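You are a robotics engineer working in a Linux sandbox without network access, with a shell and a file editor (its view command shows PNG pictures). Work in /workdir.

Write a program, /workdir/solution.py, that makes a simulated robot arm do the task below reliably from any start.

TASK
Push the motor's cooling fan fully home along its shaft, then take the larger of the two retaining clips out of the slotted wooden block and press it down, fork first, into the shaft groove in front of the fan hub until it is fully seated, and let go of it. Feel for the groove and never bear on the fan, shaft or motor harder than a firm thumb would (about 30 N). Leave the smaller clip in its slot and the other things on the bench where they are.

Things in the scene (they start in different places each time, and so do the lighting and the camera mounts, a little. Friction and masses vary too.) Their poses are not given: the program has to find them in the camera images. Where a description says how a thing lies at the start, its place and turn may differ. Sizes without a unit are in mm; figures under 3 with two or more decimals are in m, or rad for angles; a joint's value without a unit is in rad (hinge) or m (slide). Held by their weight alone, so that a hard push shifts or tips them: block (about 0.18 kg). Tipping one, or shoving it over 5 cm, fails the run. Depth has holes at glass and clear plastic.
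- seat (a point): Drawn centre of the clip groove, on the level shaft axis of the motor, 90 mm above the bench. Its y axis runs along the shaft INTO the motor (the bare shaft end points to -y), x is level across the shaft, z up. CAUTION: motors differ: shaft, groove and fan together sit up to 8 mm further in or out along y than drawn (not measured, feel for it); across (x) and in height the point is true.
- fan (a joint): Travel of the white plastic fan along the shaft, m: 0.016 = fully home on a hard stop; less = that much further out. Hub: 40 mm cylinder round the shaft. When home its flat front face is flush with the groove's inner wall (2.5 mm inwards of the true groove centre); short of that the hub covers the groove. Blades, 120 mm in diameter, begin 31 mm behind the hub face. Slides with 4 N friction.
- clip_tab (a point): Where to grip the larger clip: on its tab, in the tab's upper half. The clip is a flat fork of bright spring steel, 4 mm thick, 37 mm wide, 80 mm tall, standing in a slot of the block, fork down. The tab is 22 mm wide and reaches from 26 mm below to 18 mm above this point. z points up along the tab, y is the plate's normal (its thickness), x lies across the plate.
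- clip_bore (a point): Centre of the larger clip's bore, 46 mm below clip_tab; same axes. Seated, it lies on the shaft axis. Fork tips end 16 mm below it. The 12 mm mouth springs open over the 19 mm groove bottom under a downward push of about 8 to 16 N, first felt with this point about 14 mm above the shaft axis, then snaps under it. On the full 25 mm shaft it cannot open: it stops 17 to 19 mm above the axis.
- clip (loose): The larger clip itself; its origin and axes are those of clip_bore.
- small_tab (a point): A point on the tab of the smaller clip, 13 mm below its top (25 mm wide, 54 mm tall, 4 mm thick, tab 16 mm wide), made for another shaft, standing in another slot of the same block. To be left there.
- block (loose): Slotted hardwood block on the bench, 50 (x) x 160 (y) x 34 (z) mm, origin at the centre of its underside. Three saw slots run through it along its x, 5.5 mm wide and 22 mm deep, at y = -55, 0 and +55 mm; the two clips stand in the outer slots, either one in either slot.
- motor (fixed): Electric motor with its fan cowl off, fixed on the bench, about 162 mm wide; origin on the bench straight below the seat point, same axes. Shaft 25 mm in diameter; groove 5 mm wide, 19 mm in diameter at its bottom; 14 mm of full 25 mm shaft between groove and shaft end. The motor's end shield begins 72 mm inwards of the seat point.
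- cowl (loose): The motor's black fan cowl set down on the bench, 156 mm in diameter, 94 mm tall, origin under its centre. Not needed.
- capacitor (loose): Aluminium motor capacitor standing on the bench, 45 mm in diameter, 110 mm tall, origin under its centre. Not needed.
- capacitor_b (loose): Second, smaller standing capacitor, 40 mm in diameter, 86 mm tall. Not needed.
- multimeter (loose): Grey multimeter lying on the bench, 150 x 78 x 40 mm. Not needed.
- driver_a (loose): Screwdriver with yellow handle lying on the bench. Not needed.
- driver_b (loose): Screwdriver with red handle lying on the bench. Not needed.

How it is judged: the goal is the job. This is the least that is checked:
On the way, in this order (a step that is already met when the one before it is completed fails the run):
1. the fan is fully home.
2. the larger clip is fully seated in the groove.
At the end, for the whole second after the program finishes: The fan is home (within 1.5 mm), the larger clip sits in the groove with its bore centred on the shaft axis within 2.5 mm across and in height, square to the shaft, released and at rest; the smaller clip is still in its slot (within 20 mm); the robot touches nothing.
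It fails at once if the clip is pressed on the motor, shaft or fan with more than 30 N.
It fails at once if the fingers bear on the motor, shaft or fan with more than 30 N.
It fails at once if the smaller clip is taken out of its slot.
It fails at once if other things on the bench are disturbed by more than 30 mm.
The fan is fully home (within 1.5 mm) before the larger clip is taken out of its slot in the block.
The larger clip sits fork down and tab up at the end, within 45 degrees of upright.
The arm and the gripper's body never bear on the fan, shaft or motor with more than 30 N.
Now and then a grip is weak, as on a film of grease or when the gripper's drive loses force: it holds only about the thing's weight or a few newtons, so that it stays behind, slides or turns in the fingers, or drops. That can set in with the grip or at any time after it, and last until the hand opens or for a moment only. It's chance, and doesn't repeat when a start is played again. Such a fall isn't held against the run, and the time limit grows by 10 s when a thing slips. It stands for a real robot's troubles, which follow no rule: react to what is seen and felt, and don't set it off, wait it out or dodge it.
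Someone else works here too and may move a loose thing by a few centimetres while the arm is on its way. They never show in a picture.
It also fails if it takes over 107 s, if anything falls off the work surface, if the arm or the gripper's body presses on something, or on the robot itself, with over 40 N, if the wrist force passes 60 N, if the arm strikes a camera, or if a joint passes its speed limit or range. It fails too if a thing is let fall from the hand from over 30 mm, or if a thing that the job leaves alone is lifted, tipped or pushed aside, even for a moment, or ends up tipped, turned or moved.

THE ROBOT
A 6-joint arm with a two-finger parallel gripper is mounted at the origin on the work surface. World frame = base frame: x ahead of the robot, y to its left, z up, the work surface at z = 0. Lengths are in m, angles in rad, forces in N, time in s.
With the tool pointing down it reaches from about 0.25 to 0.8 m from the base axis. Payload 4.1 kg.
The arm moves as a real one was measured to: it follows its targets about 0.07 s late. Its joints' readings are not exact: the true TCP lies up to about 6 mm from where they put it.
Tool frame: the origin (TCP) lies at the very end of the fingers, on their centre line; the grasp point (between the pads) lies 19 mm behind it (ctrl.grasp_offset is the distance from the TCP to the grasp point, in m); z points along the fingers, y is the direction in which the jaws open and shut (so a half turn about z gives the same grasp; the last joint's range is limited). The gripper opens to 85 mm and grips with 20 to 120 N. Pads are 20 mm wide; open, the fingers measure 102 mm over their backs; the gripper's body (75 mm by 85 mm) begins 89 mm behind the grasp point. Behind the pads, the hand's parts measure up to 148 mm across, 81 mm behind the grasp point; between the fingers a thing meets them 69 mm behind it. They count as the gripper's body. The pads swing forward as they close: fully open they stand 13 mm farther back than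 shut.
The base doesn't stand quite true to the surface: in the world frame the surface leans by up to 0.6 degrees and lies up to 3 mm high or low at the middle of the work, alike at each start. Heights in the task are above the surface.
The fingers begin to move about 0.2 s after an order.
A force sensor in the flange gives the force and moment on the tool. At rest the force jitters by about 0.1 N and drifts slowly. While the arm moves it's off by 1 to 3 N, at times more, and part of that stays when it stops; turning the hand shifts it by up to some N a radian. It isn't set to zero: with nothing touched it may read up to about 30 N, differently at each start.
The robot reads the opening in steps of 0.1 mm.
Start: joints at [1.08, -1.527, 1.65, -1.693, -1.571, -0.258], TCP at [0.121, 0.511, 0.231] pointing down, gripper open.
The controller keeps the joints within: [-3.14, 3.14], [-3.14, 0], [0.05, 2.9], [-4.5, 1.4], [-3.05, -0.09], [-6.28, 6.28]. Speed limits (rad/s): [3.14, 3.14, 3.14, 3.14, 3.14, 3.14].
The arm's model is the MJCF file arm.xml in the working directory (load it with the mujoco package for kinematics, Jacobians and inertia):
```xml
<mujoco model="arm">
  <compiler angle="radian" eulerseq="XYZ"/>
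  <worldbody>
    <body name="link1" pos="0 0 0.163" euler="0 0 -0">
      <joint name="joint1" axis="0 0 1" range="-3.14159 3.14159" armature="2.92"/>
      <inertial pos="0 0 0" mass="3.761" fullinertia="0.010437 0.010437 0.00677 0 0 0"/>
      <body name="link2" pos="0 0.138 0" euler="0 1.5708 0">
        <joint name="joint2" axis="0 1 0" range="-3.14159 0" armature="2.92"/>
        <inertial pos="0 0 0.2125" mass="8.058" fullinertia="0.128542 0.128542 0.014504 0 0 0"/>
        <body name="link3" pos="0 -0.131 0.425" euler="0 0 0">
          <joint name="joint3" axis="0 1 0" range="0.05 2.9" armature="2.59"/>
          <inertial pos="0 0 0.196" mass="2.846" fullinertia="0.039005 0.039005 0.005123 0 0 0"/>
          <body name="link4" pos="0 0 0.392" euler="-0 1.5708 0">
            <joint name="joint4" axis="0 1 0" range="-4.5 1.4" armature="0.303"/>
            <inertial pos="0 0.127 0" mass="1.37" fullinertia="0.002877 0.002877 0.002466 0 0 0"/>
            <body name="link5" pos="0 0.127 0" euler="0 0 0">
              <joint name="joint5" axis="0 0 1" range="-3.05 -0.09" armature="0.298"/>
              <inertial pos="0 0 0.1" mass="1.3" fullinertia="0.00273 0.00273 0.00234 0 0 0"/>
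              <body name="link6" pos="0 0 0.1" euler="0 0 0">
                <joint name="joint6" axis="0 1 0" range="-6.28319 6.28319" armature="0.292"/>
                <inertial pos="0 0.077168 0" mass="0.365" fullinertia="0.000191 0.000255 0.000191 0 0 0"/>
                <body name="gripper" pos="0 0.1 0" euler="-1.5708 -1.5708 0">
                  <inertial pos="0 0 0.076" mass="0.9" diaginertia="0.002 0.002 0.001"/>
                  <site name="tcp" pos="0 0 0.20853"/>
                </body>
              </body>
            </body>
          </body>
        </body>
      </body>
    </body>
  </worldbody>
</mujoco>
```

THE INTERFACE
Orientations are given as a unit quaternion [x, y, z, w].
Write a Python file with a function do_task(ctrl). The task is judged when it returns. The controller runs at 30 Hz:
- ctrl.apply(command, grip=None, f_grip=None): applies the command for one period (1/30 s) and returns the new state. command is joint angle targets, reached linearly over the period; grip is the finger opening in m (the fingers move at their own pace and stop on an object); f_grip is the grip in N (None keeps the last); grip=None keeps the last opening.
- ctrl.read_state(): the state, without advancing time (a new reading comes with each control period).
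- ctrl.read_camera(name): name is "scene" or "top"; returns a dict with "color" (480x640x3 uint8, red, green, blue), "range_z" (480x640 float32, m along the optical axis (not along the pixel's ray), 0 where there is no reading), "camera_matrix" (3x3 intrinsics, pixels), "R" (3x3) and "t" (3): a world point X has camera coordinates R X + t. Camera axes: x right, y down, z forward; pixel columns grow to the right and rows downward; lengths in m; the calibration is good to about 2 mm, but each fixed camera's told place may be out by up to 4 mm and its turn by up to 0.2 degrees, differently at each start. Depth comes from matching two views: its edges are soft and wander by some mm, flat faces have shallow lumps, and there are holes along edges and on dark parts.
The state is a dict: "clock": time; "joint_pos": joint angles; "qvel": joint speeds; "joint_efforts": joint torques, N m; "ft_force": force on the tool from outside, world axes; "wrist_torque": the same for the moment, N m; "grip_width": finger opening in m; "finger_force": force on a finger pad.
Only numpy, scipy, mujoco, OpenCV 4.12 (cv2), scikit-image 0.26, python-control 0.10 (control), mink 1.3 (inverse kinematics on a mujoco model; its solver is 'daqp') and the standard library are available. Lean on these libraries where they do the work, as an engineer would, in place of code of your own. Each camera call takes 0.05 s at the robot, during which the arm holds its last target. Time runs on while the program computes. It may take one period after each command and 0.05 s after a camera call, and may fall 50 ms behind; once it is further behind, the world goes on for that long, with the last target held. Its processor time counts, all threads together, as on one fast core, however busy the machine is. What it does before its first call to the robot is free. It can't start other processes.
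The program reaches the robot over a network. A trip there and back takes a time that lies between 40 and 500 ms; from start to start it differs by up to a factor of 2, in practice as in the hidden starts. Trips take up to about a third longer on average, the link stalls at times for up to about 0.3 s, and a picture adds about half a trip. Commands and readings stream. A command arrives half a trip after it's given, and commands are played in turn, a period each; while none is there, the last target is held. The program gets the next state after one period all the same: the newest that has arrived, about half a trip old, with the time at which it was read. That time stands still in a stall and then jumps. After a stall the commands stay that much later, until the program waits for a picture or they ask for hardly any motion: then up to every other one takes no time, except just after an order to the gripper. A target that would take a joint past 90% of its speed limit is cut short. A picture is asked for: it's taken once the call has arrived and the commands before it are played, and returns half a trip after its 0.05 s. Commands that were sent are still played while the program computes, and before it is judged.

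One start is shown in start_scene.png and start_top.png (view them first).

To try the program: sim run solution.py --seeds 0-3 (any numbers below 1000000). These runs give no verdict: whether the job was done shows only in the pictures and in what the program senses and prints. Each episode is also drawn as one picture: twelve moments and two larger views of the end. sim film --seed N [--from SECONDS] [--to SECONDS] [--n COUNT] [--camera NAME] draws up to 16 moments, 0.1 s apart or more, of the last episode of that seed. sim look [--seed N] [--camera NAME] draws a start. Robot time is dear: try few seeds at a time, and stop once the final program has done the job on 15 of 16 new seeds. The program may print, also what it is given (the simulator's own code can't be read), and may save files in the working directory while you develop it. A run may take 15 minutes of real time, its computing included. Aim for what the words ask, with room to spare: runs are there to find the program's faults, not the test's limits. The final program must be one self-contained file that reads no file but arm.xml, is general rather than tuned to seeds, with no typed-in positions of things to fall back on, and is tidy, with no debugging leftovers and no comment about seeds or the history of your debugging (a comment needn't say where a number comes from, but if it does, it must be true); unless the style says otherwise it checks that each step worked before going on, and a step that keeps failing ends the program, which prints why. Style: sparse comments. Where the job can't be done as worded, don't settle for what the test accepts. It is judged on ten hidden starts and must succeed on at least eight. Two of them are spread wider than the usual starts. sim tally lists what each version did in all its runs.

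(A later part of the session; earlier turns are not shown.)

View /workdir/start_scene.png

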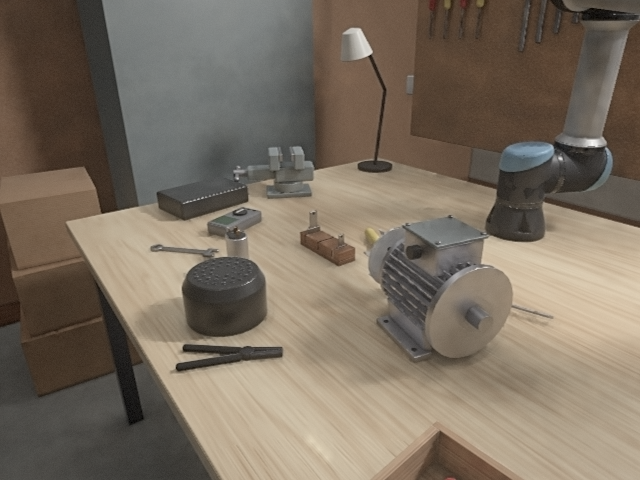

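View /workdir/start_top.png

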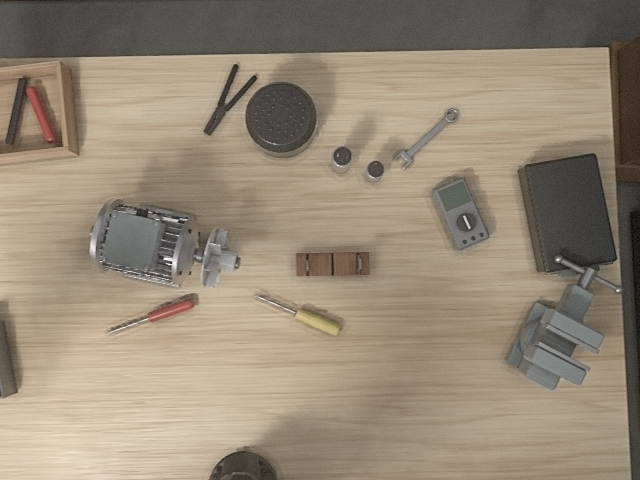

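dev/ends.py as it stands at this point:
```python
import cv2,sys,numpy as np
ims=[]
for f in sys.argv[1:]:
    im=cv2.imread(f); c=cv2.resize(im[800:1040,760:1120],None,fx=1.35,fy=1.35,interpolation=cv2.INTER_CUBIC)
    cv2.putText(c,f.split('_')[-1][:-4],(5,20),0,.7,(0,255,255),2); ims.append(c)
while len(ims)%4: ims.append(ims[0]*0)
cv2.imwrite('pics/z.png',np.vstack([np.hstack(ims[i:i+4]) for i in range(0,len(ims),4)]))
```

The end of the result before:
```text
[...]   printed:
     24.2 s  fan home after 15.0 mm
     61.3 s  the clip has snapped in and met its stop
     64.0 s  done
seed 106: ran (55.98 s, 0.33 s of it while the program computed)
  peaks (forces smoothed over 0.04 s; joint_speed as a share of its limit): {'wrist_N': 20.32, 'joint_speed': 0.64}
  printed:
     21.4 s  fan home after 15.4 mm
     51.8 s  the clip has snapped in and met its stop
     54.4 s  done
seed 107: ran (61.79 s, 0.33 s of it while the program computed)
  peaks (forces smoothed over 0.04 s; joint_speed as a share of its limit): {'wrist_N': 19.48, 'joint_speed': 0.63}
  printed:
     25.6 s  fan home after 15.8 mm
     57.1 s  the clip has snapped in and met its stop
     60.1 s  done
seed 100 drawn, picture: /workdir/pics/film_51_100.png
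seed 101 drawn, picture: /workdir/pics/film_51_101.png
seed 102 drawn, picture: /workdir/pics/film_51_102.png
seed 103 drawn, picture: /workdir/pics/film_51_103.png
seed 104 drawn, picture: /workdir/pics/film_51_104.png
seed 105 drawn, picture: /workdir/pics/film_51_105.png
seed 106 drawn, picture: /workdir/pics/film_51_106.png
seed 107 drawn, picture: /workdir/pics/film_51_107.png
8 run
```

```bash
cd /workdir; sim run solution.py --seeds 108-115 | tee dev/final2.txt; python dev/ends.py pics/film_*_10[0-9].png pics/film_*_11[0-5].png
```

View /workdir/pics/z.png

```text
seed 108: ran (60.97 s, 0.35 s of it while the program computed)
  peaks (forces smoothed over 0.04 s; joint_speed as a share of its limit): {'wrist_N': 19.45, 'joint_speed': 0.63}
  printed:
     23.8 s  fan home after 15.9 mm
     56.8 s  the clip has snapped in and met its stop
     59.4 s  done
seed 109: ran (61.55 s, 0.36 s of it while the program computed)
  peaks (forces smoothed over 0.04 s; joint_speed as a share of its limit): {'wrist_N': 19.05, 'joint_speed': 0.64}
  printed:
     24.5 s  fan home after 15.0 mm
     57.2 s  the clip has snapped in and met its stop
     60.0 s  done
seed 110: ran (66.6 s, 0.34 s of it while the program computed)
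  peaks (forces smoothed over 0.04 s; joint_speed as a share of its limit): {'wrist_N': 19.56, 'joint_speed': 0.65}
  printed:
     28.4 s  fan home after 10.2 mm
     61.9 s  the clip has snapped in and met its stop
     64.9 s  done
seed 111: ran (52.3 s, 0.36 s of it while the program computed)
  peaks (forces smoothed over 0.04 s; joint_speed as a share of its limit): {'wrist_N': 19.46, 'joint_speed': 0.64}
  printed:
     20.2 s  fan home after 13.0 mm
     48.4 s  the clip has snapped in and met its stop
     50.8 s  done
seed 112: ran (58.98 s, 0.34 s of it while the program computed)
  peaks (forces smoothed over 0.04 s; joint_speed as a share of its limit): {'wrist_N': 19.61, 'joint_speed': 0.64}
  printed:
     21.0 s  fan home after 12.9 mm
     30.6 s  the grip is weak: gripping again in the slot
     54.9 s  the clip has snapped in and met its stop
     57.4 s  done
seed 113: ran (55.1 s, 0.34 s of it while the program computed)
  peaks (forces smoothed over 0.04 s; joint_speed as a share of its limit): {'wrist_N': 19.42, 'joint_speed': 0.63}
  printed:
     19.9 s  fan home after 9.5 mm
     50.6 s  the clip has snapped in and met its stop
     53.5 s  done
seed 114: ran (65.11 s, 0.37 s of it while the program computed)
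  peaks (forces smoothed over 0.04 s; joint_speed as a share of its limit): {'wrist_N': 19.87, 'joint_speed': 0.67}
  printed:
     26.3 s  fan home after 11.9 mm
     60.8 s  the clip has snapped in and met its stop
     63.5 s  done
seed 115: ran (57.48 s, 0.38 s of it while the program computed)
  peaks (forces smoothed over 0.04 s; joint_speed as a share of its limit): {'wrist_N': 19.74, 'joint_speed': 0.64}
  printed:
     22.6 s  fan home after 15.5 mm
     53.2 s  the clip has snapped in and met its stop
     55.8 s  done
seed 108 drawn, picture: /workdir/pics/film_59_108.png
seed 109 drawn, picture: /workdir/pics/film_59_109.png
seed 110 drawn, picture: /workdir/pics/film_59_110.png
seed 111 drawn, picture: /workdir/pics/film_59_111.png
seed 112 drawn, picture: /workdir/pics/film_59_112.png
seed 113 drawn, picture: /workdir/pics/film_59_113.png
seed 114 drawn, picture: /workdir/pics/film_59_114.png
seed 115 drawn, picture: /workdir/pics/film_59_115.png
8 run
```

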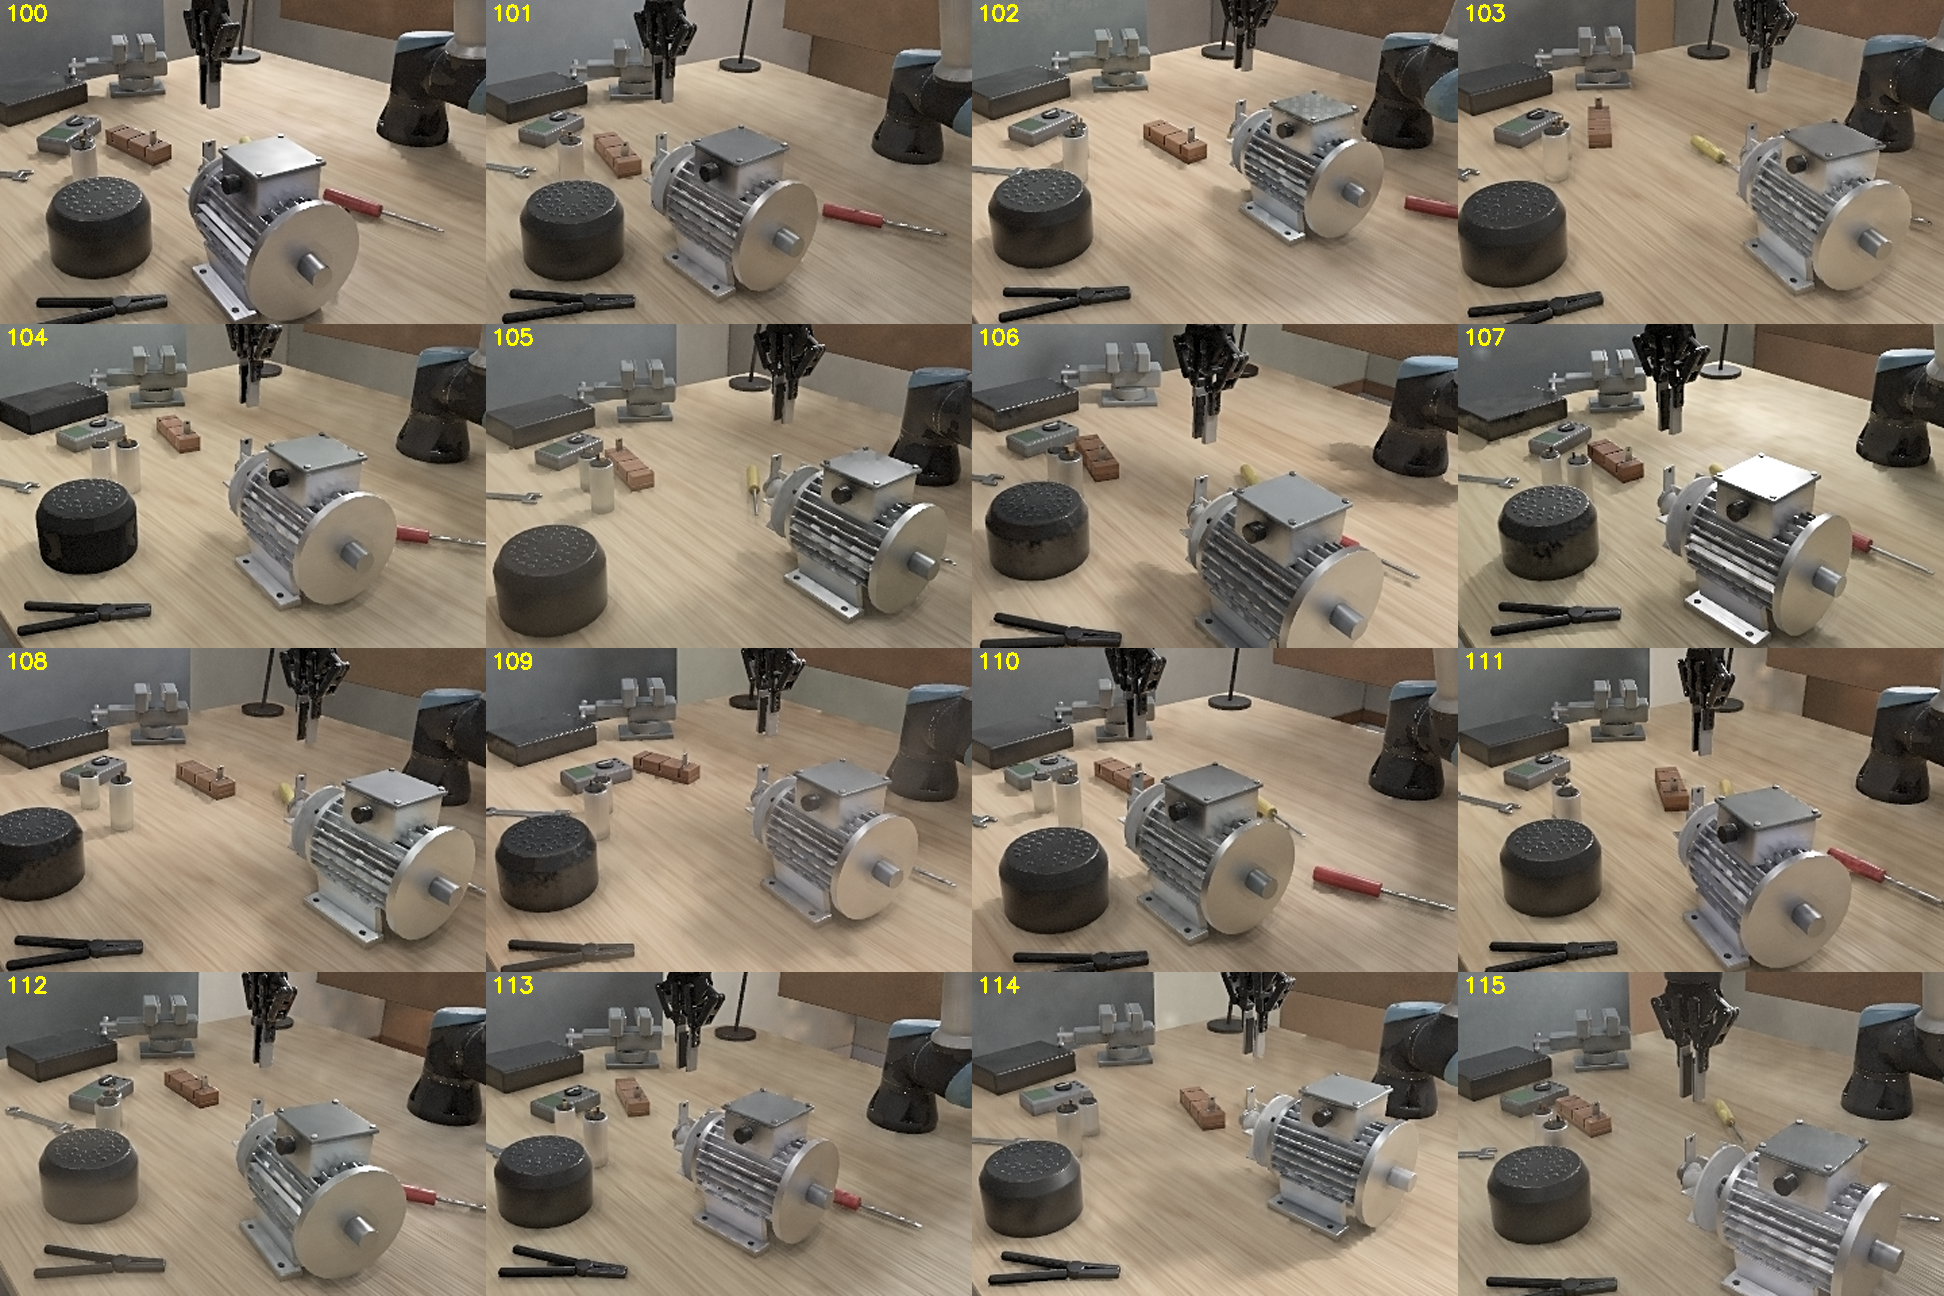

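```bash
cd /workdir; sim tally; grep -n -i -E "seed|debug|pickle|open\(" solution.py; wc -l solution.py
```

```text
versions 1-4: 19 runs
version 5, dev/t.py: 1 runs, on seeds 1; peak wrist force 19 N, highest fall 0 mm, largest shift of a thing to be left alone 2 mm
version 6, dev/t.py: 8 runs, on seeds 4-11; peak wrist force 21 N, highest fall 0 mm, largest shift of a thing to be left alone 5 mm
version 7, dev/t.py: 6 runs, on seeds 12-17; peak wrist force 21 N, highest fall 0 mm, largest shift of a thing to be left alone 4 mm
version 8, dev/t.py: 1 runs, on seeds 20; peak wrist force 23 N, highest fall 2 mm, largest shift of a thing to be left alone 2 mm
version 9, dev/t.py: 1 runs, on seeds 21; peak wrist force 19 N, highest fall 1 mm, largest shift of a thing to be left alone 2 mm
version 10, dev/t.py: 1 runs, on seeds 22; peak wrist force 22 N, highest fall 60 mm, largest shift of a thing to be left alone 5 mm
version 11, dev/t.py: 1 runs, on seeds 20; peak wrist force 18 N, highest fall 1 mm, largest shift of a thing to be left alone 2 mm
version 12, dev/t.py: 1 runs, on seeds 21; peak wrist force 20 N, highest fall 0 mm, largest shift of a thing to be left alone 2 mm
version 13, dev/t.py: 1 runs, on seeds 22; peak wrist force 20 N, highest fall 0 mm, largest shift of a thing to be left alone 4 mm
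version 14, dev/t.py: 1 runs, on seeds 20; peak wrist force 19 N, highest fall 0 mm, largest shift of a thing to be left alone 2 mm
version 15, dev/t.py: 2 runs, on seeds 22-23; peak wrist force 23 N, highest fall 9 mm, largest shift of a thing to be left alone 5 mm
version 16, solution.py as it stands: 16 runs, on seeds 100-115; peak wrist force 21 N, highest fall 8 mm, largest shift of a thing to be left alone 7 mm
296:    def open(self, width):
408:        arm.open(0.0)
481:            arm.open(14 * MM)
579:        arm.open(16 * MM)
609 solution.py
```

```bash
cd /workdir; for s in $(seq 100 115); do sim look --seed $s --camera top >/dev/null; cp pics/look_$s*.png data/ 2>/dev/null; done; ls pics | grep look_10 | head -3; python - <<'E'
import cv2,glob,numpy as np
T=[]
for s in range(100,116):
    a=cv2.imread(sorted(glob.glob(f'pics/look_{s}*.png'))[-1]); b=cv2.resize(cv2.imread(glob.glob(f'pics/film_*_{s}.png')[0])[675:,:600],(640,480),interpolation=cv2.INTER_CUBIC)
    t=lambda i:cv2.GaussianBlur(i[...,2]/(i[...,1]+1.),(0,0),1).astype('f4')
    m=((t(a)>1.22)&(t(a)<1.7)).astype('u1'); m[:,:230]=0;m[:,560:]=0;m[400:]=0;m[:80]=0
    n,l,st,c=cv2.connectedComponentsWithStats(cv2.morphologyEx(m,cv2.MORPH_CLOSE,np.ones((7,7)))); u,v=c[1+st[1:,4].argmax()].astype(int)
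    sl=np.s_[v-45:v+45,u-50:u+50]
    g=lambda i:cv2.cvtColor(i[sl],cv2.COLOR_BGR2GRAY)
    A,B=g(a).astype('f4'),g(b).astype('f4'); B*=np.median(A)/np.median(B)
    im=cv2.resize(np.clip(np.dstack([B,B,A])*1.3,0,255).astype('u1'),None,fx=4,fy=4,interpolation=cv2.INTER_CUBIC); cv2.putText(im,str(s),(5,20),0,.7,(0,255,255),2);T.append(im)
cv2.imwrite('pics/z.png',np.vstack([np.hstack(T[i:i+4]) for i in range(0,16,4)]))
E
```

View /workdir/pics/z.png

```text
look_10.png
Traceback (most recent call last):
  File "<stdin>", line 4, in <module>
IndexError: list index out of range
```

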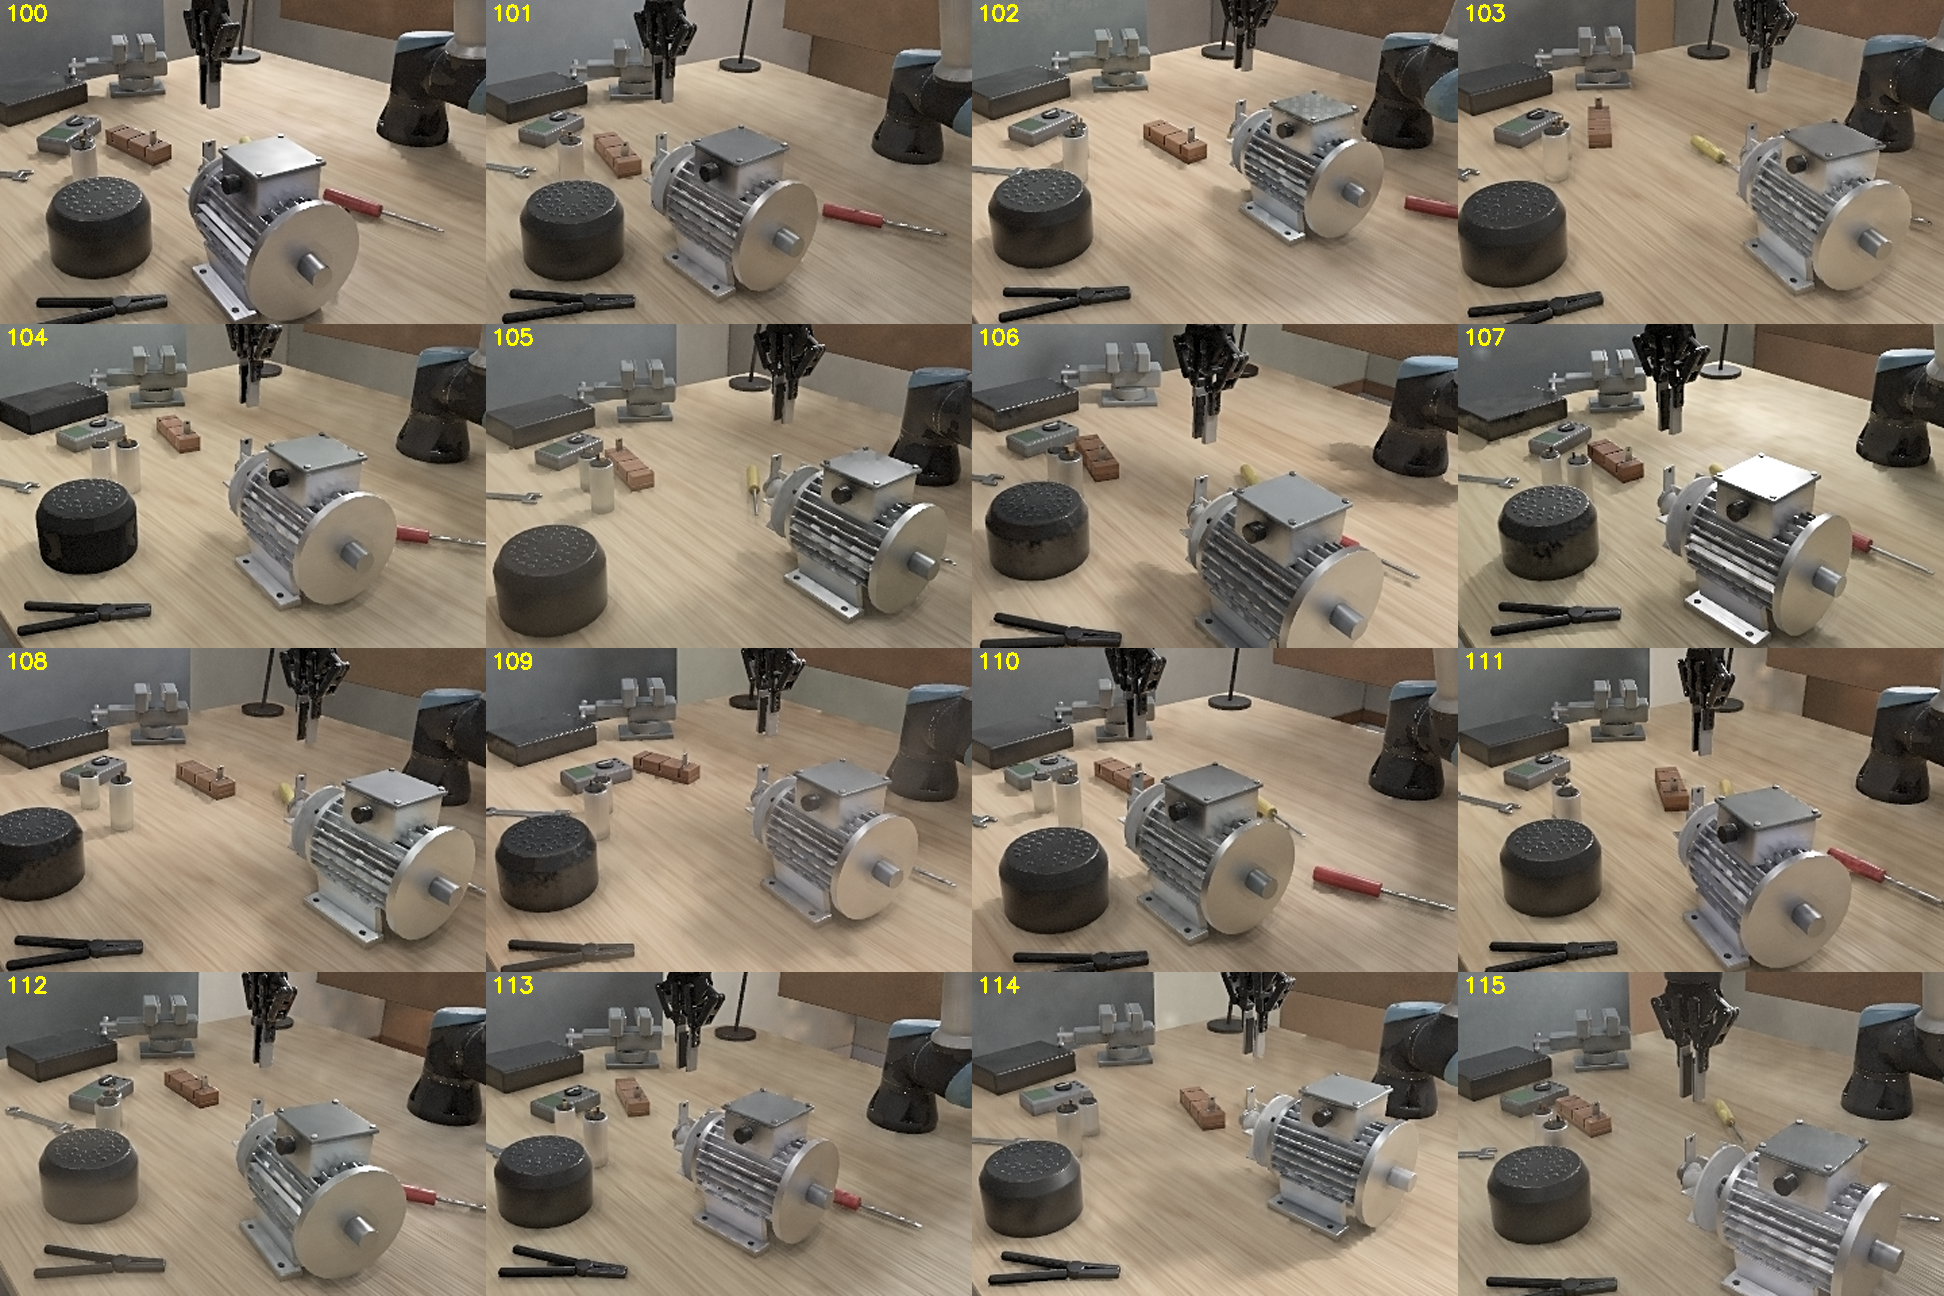

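```bash
cd /workdir; ls -tr pics/look_* | tail -16 > dev/looks.txt; python - <<'E'
import cv2,glob,numpy as np
T=[];W=[]
for s,f in zip(range(100,116),open('dev/looks.txt').read().split()):
    a=cv2.imread(f); b=cv2.resize(cv2.imread(glob.glob(f'pics/film_*_{s}.png')[0])[675:,:600],(640,480),interpolation=cv2.INTER_CUBIC)
    g=lambda i:cv2.GaussianBlur(cv2.cvtColor(i,cv2.COLOR_BGR2GRAY).astype('f4'),(0,0),.6)
    A,B=g(a),g(b); B*=np.median(A)/np.median(B)
    im=cv2.resize(np.clip(np.dstack([B,B,A])*1.3,0,255).astype('u1')[70:360,230:530],None,fx=1.6,fy=1.6,interpolation=cv2.INTER_CUBIC); cv2.putText(im,str(s),(5,20),0,.7,(0,255,255),2);T.append(im)
cv2.imwrite('pics/z.png',np.vstack([np.hstack(T[i:i+4]) for i in range(0,16,4)]))
E
```

View /workdir/pics/z.png

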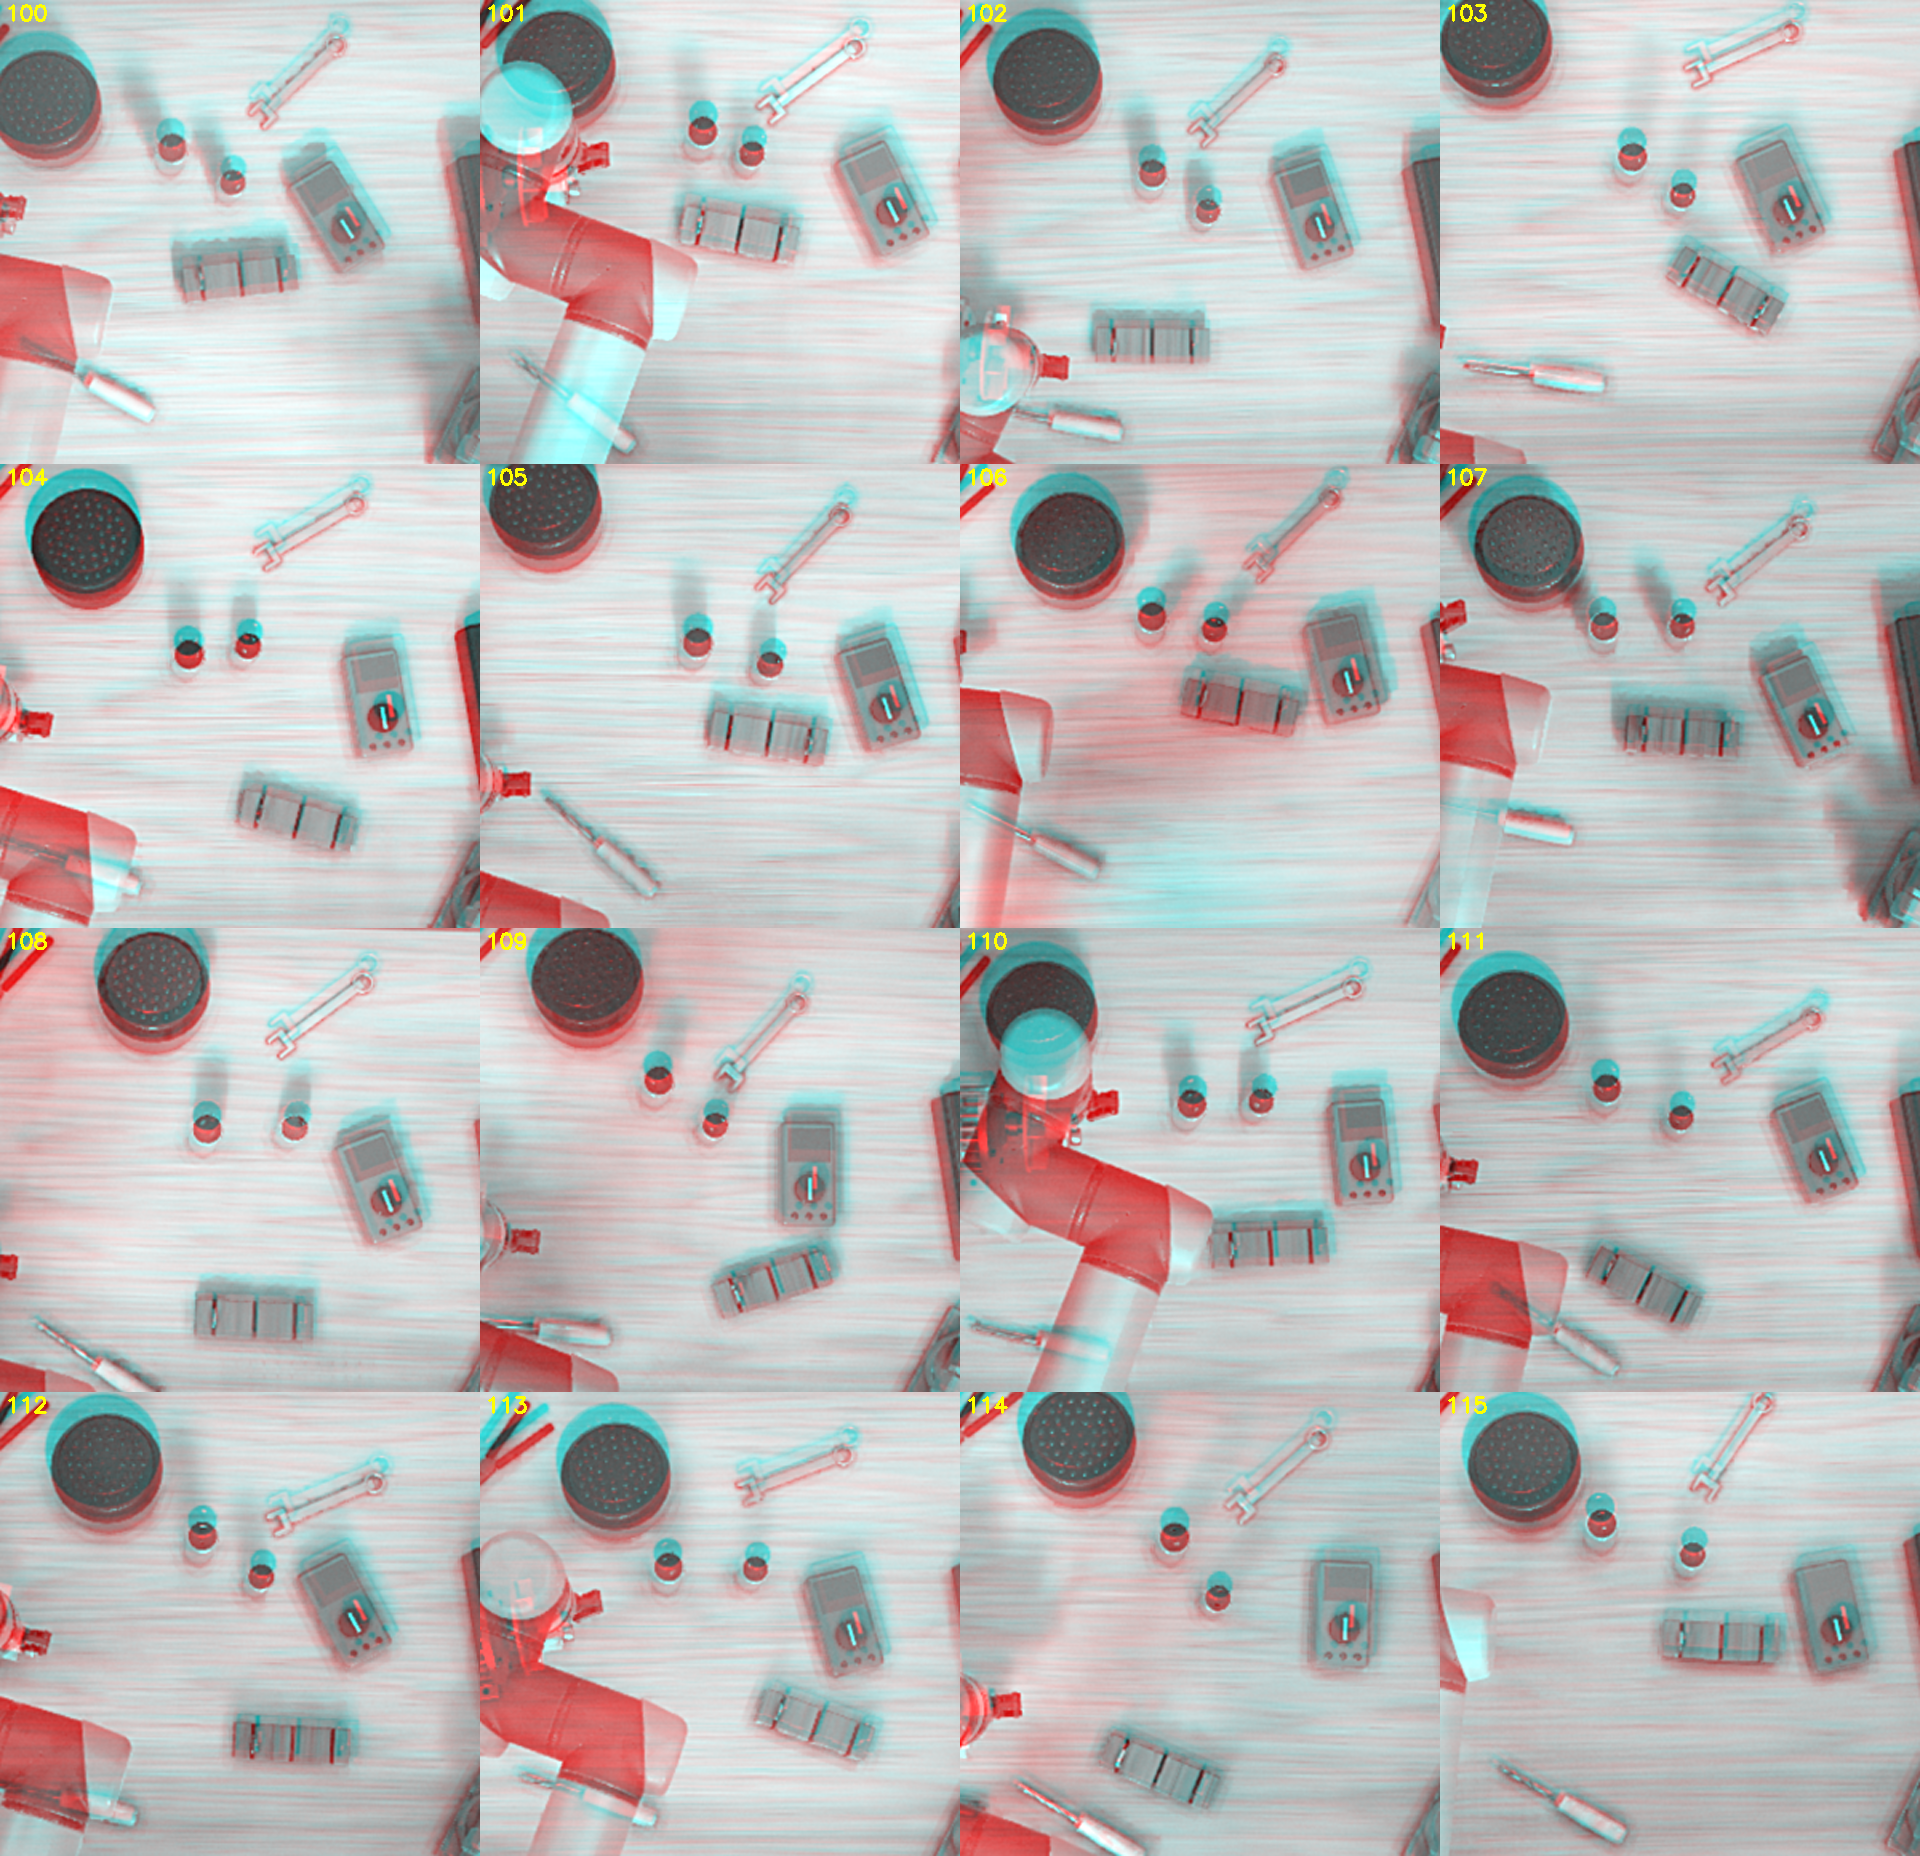

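```bash
cd /workdir; python - <<'E'
import cv2,glob,numpy as np
sift=cv2.SIFT_create(contrastThreshold=.015)
for s,f in zip(range(100,116),open('dev/looks.txt').read().split()):
    a=cv2.imread(f); b=cv2.resize(cv2.imread(glob.glob(f'pics/film_*_{s}.png')[0])[675:,:600],(640,480),interpolation=cv2.INTER_CUBIC)
    (k1,d1),(k2,d2)=[sift.detectAndCompute(i,None) for i in (a,b)]
    m=[x for x,y in cv2.BFMatcher().knnMatch(d2,d1,k=2) if x.distance<.75*y.distance]
    H,_=cv2.findHomography(np.float32([k2[x.queryIdx].pt for x in m]),np.float32([k1[x.trainIdx].pt for x in m]),cv2.RANSAC,1.)
    b=cv2.warpPerspective(b,H,(640,480))
    t=cv2.GaussianBlur(a[...,2]/(a[...,1]+1.),(0,0),1); k=((t>1.22)&(t<1.7)).astype('u1'); k[:,:230]=0;k[:,560:]=0;k[400:]=0;k[:80]=0
    n,l,st,c=cv2.connectedComponentsWithStats(cv2.morphologyEx(k,cv2.MORPH_CLOSE,np.ones((7,7)))); u,v=c[1+st[1:,4].argmax()].astype(int)
    g=lambda i,r:cv2.resize(i[v-r:v+r,u-r:u+r,1],None,fx=6,fy=6,interpolation=cv2.INTER_CUBIC)
    _,q,_,p=cv2.minMaxLoc(cv2.matchTemplate(g(b,24),g(a,17),cv2.TM_CCOEFF_NORMED)); print(s,np.round((np.array(p)/6-7)*2.15,1),round(q,2))
E
```

```text
100 [ 0.  -0.4] 0.91
101 [-0.7  0. ] 0.93
102 [ 0.4 -0.4] 0.95
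103 [0.4 0. ] 0.93
104 [-0.7 -0.4] 0.94
105 [0.7 0.4] 0.94
106 [2.9 2.5] 0.72
107 [-2.5 -0.4] 0.93
108 [-0.4  1.1] 0.89
109 [-1.8  0. ] 0.93
110 [-1.4  0.4] 0.95
111 [-2.5 -1.4] 0.94
112 [-1.4 -0.4] 0.94
113 [-2.5 -1.1] 0.89
114 [-3.6 -2.2] 0.87
115 [-1.8 -0.4] 0.96
```

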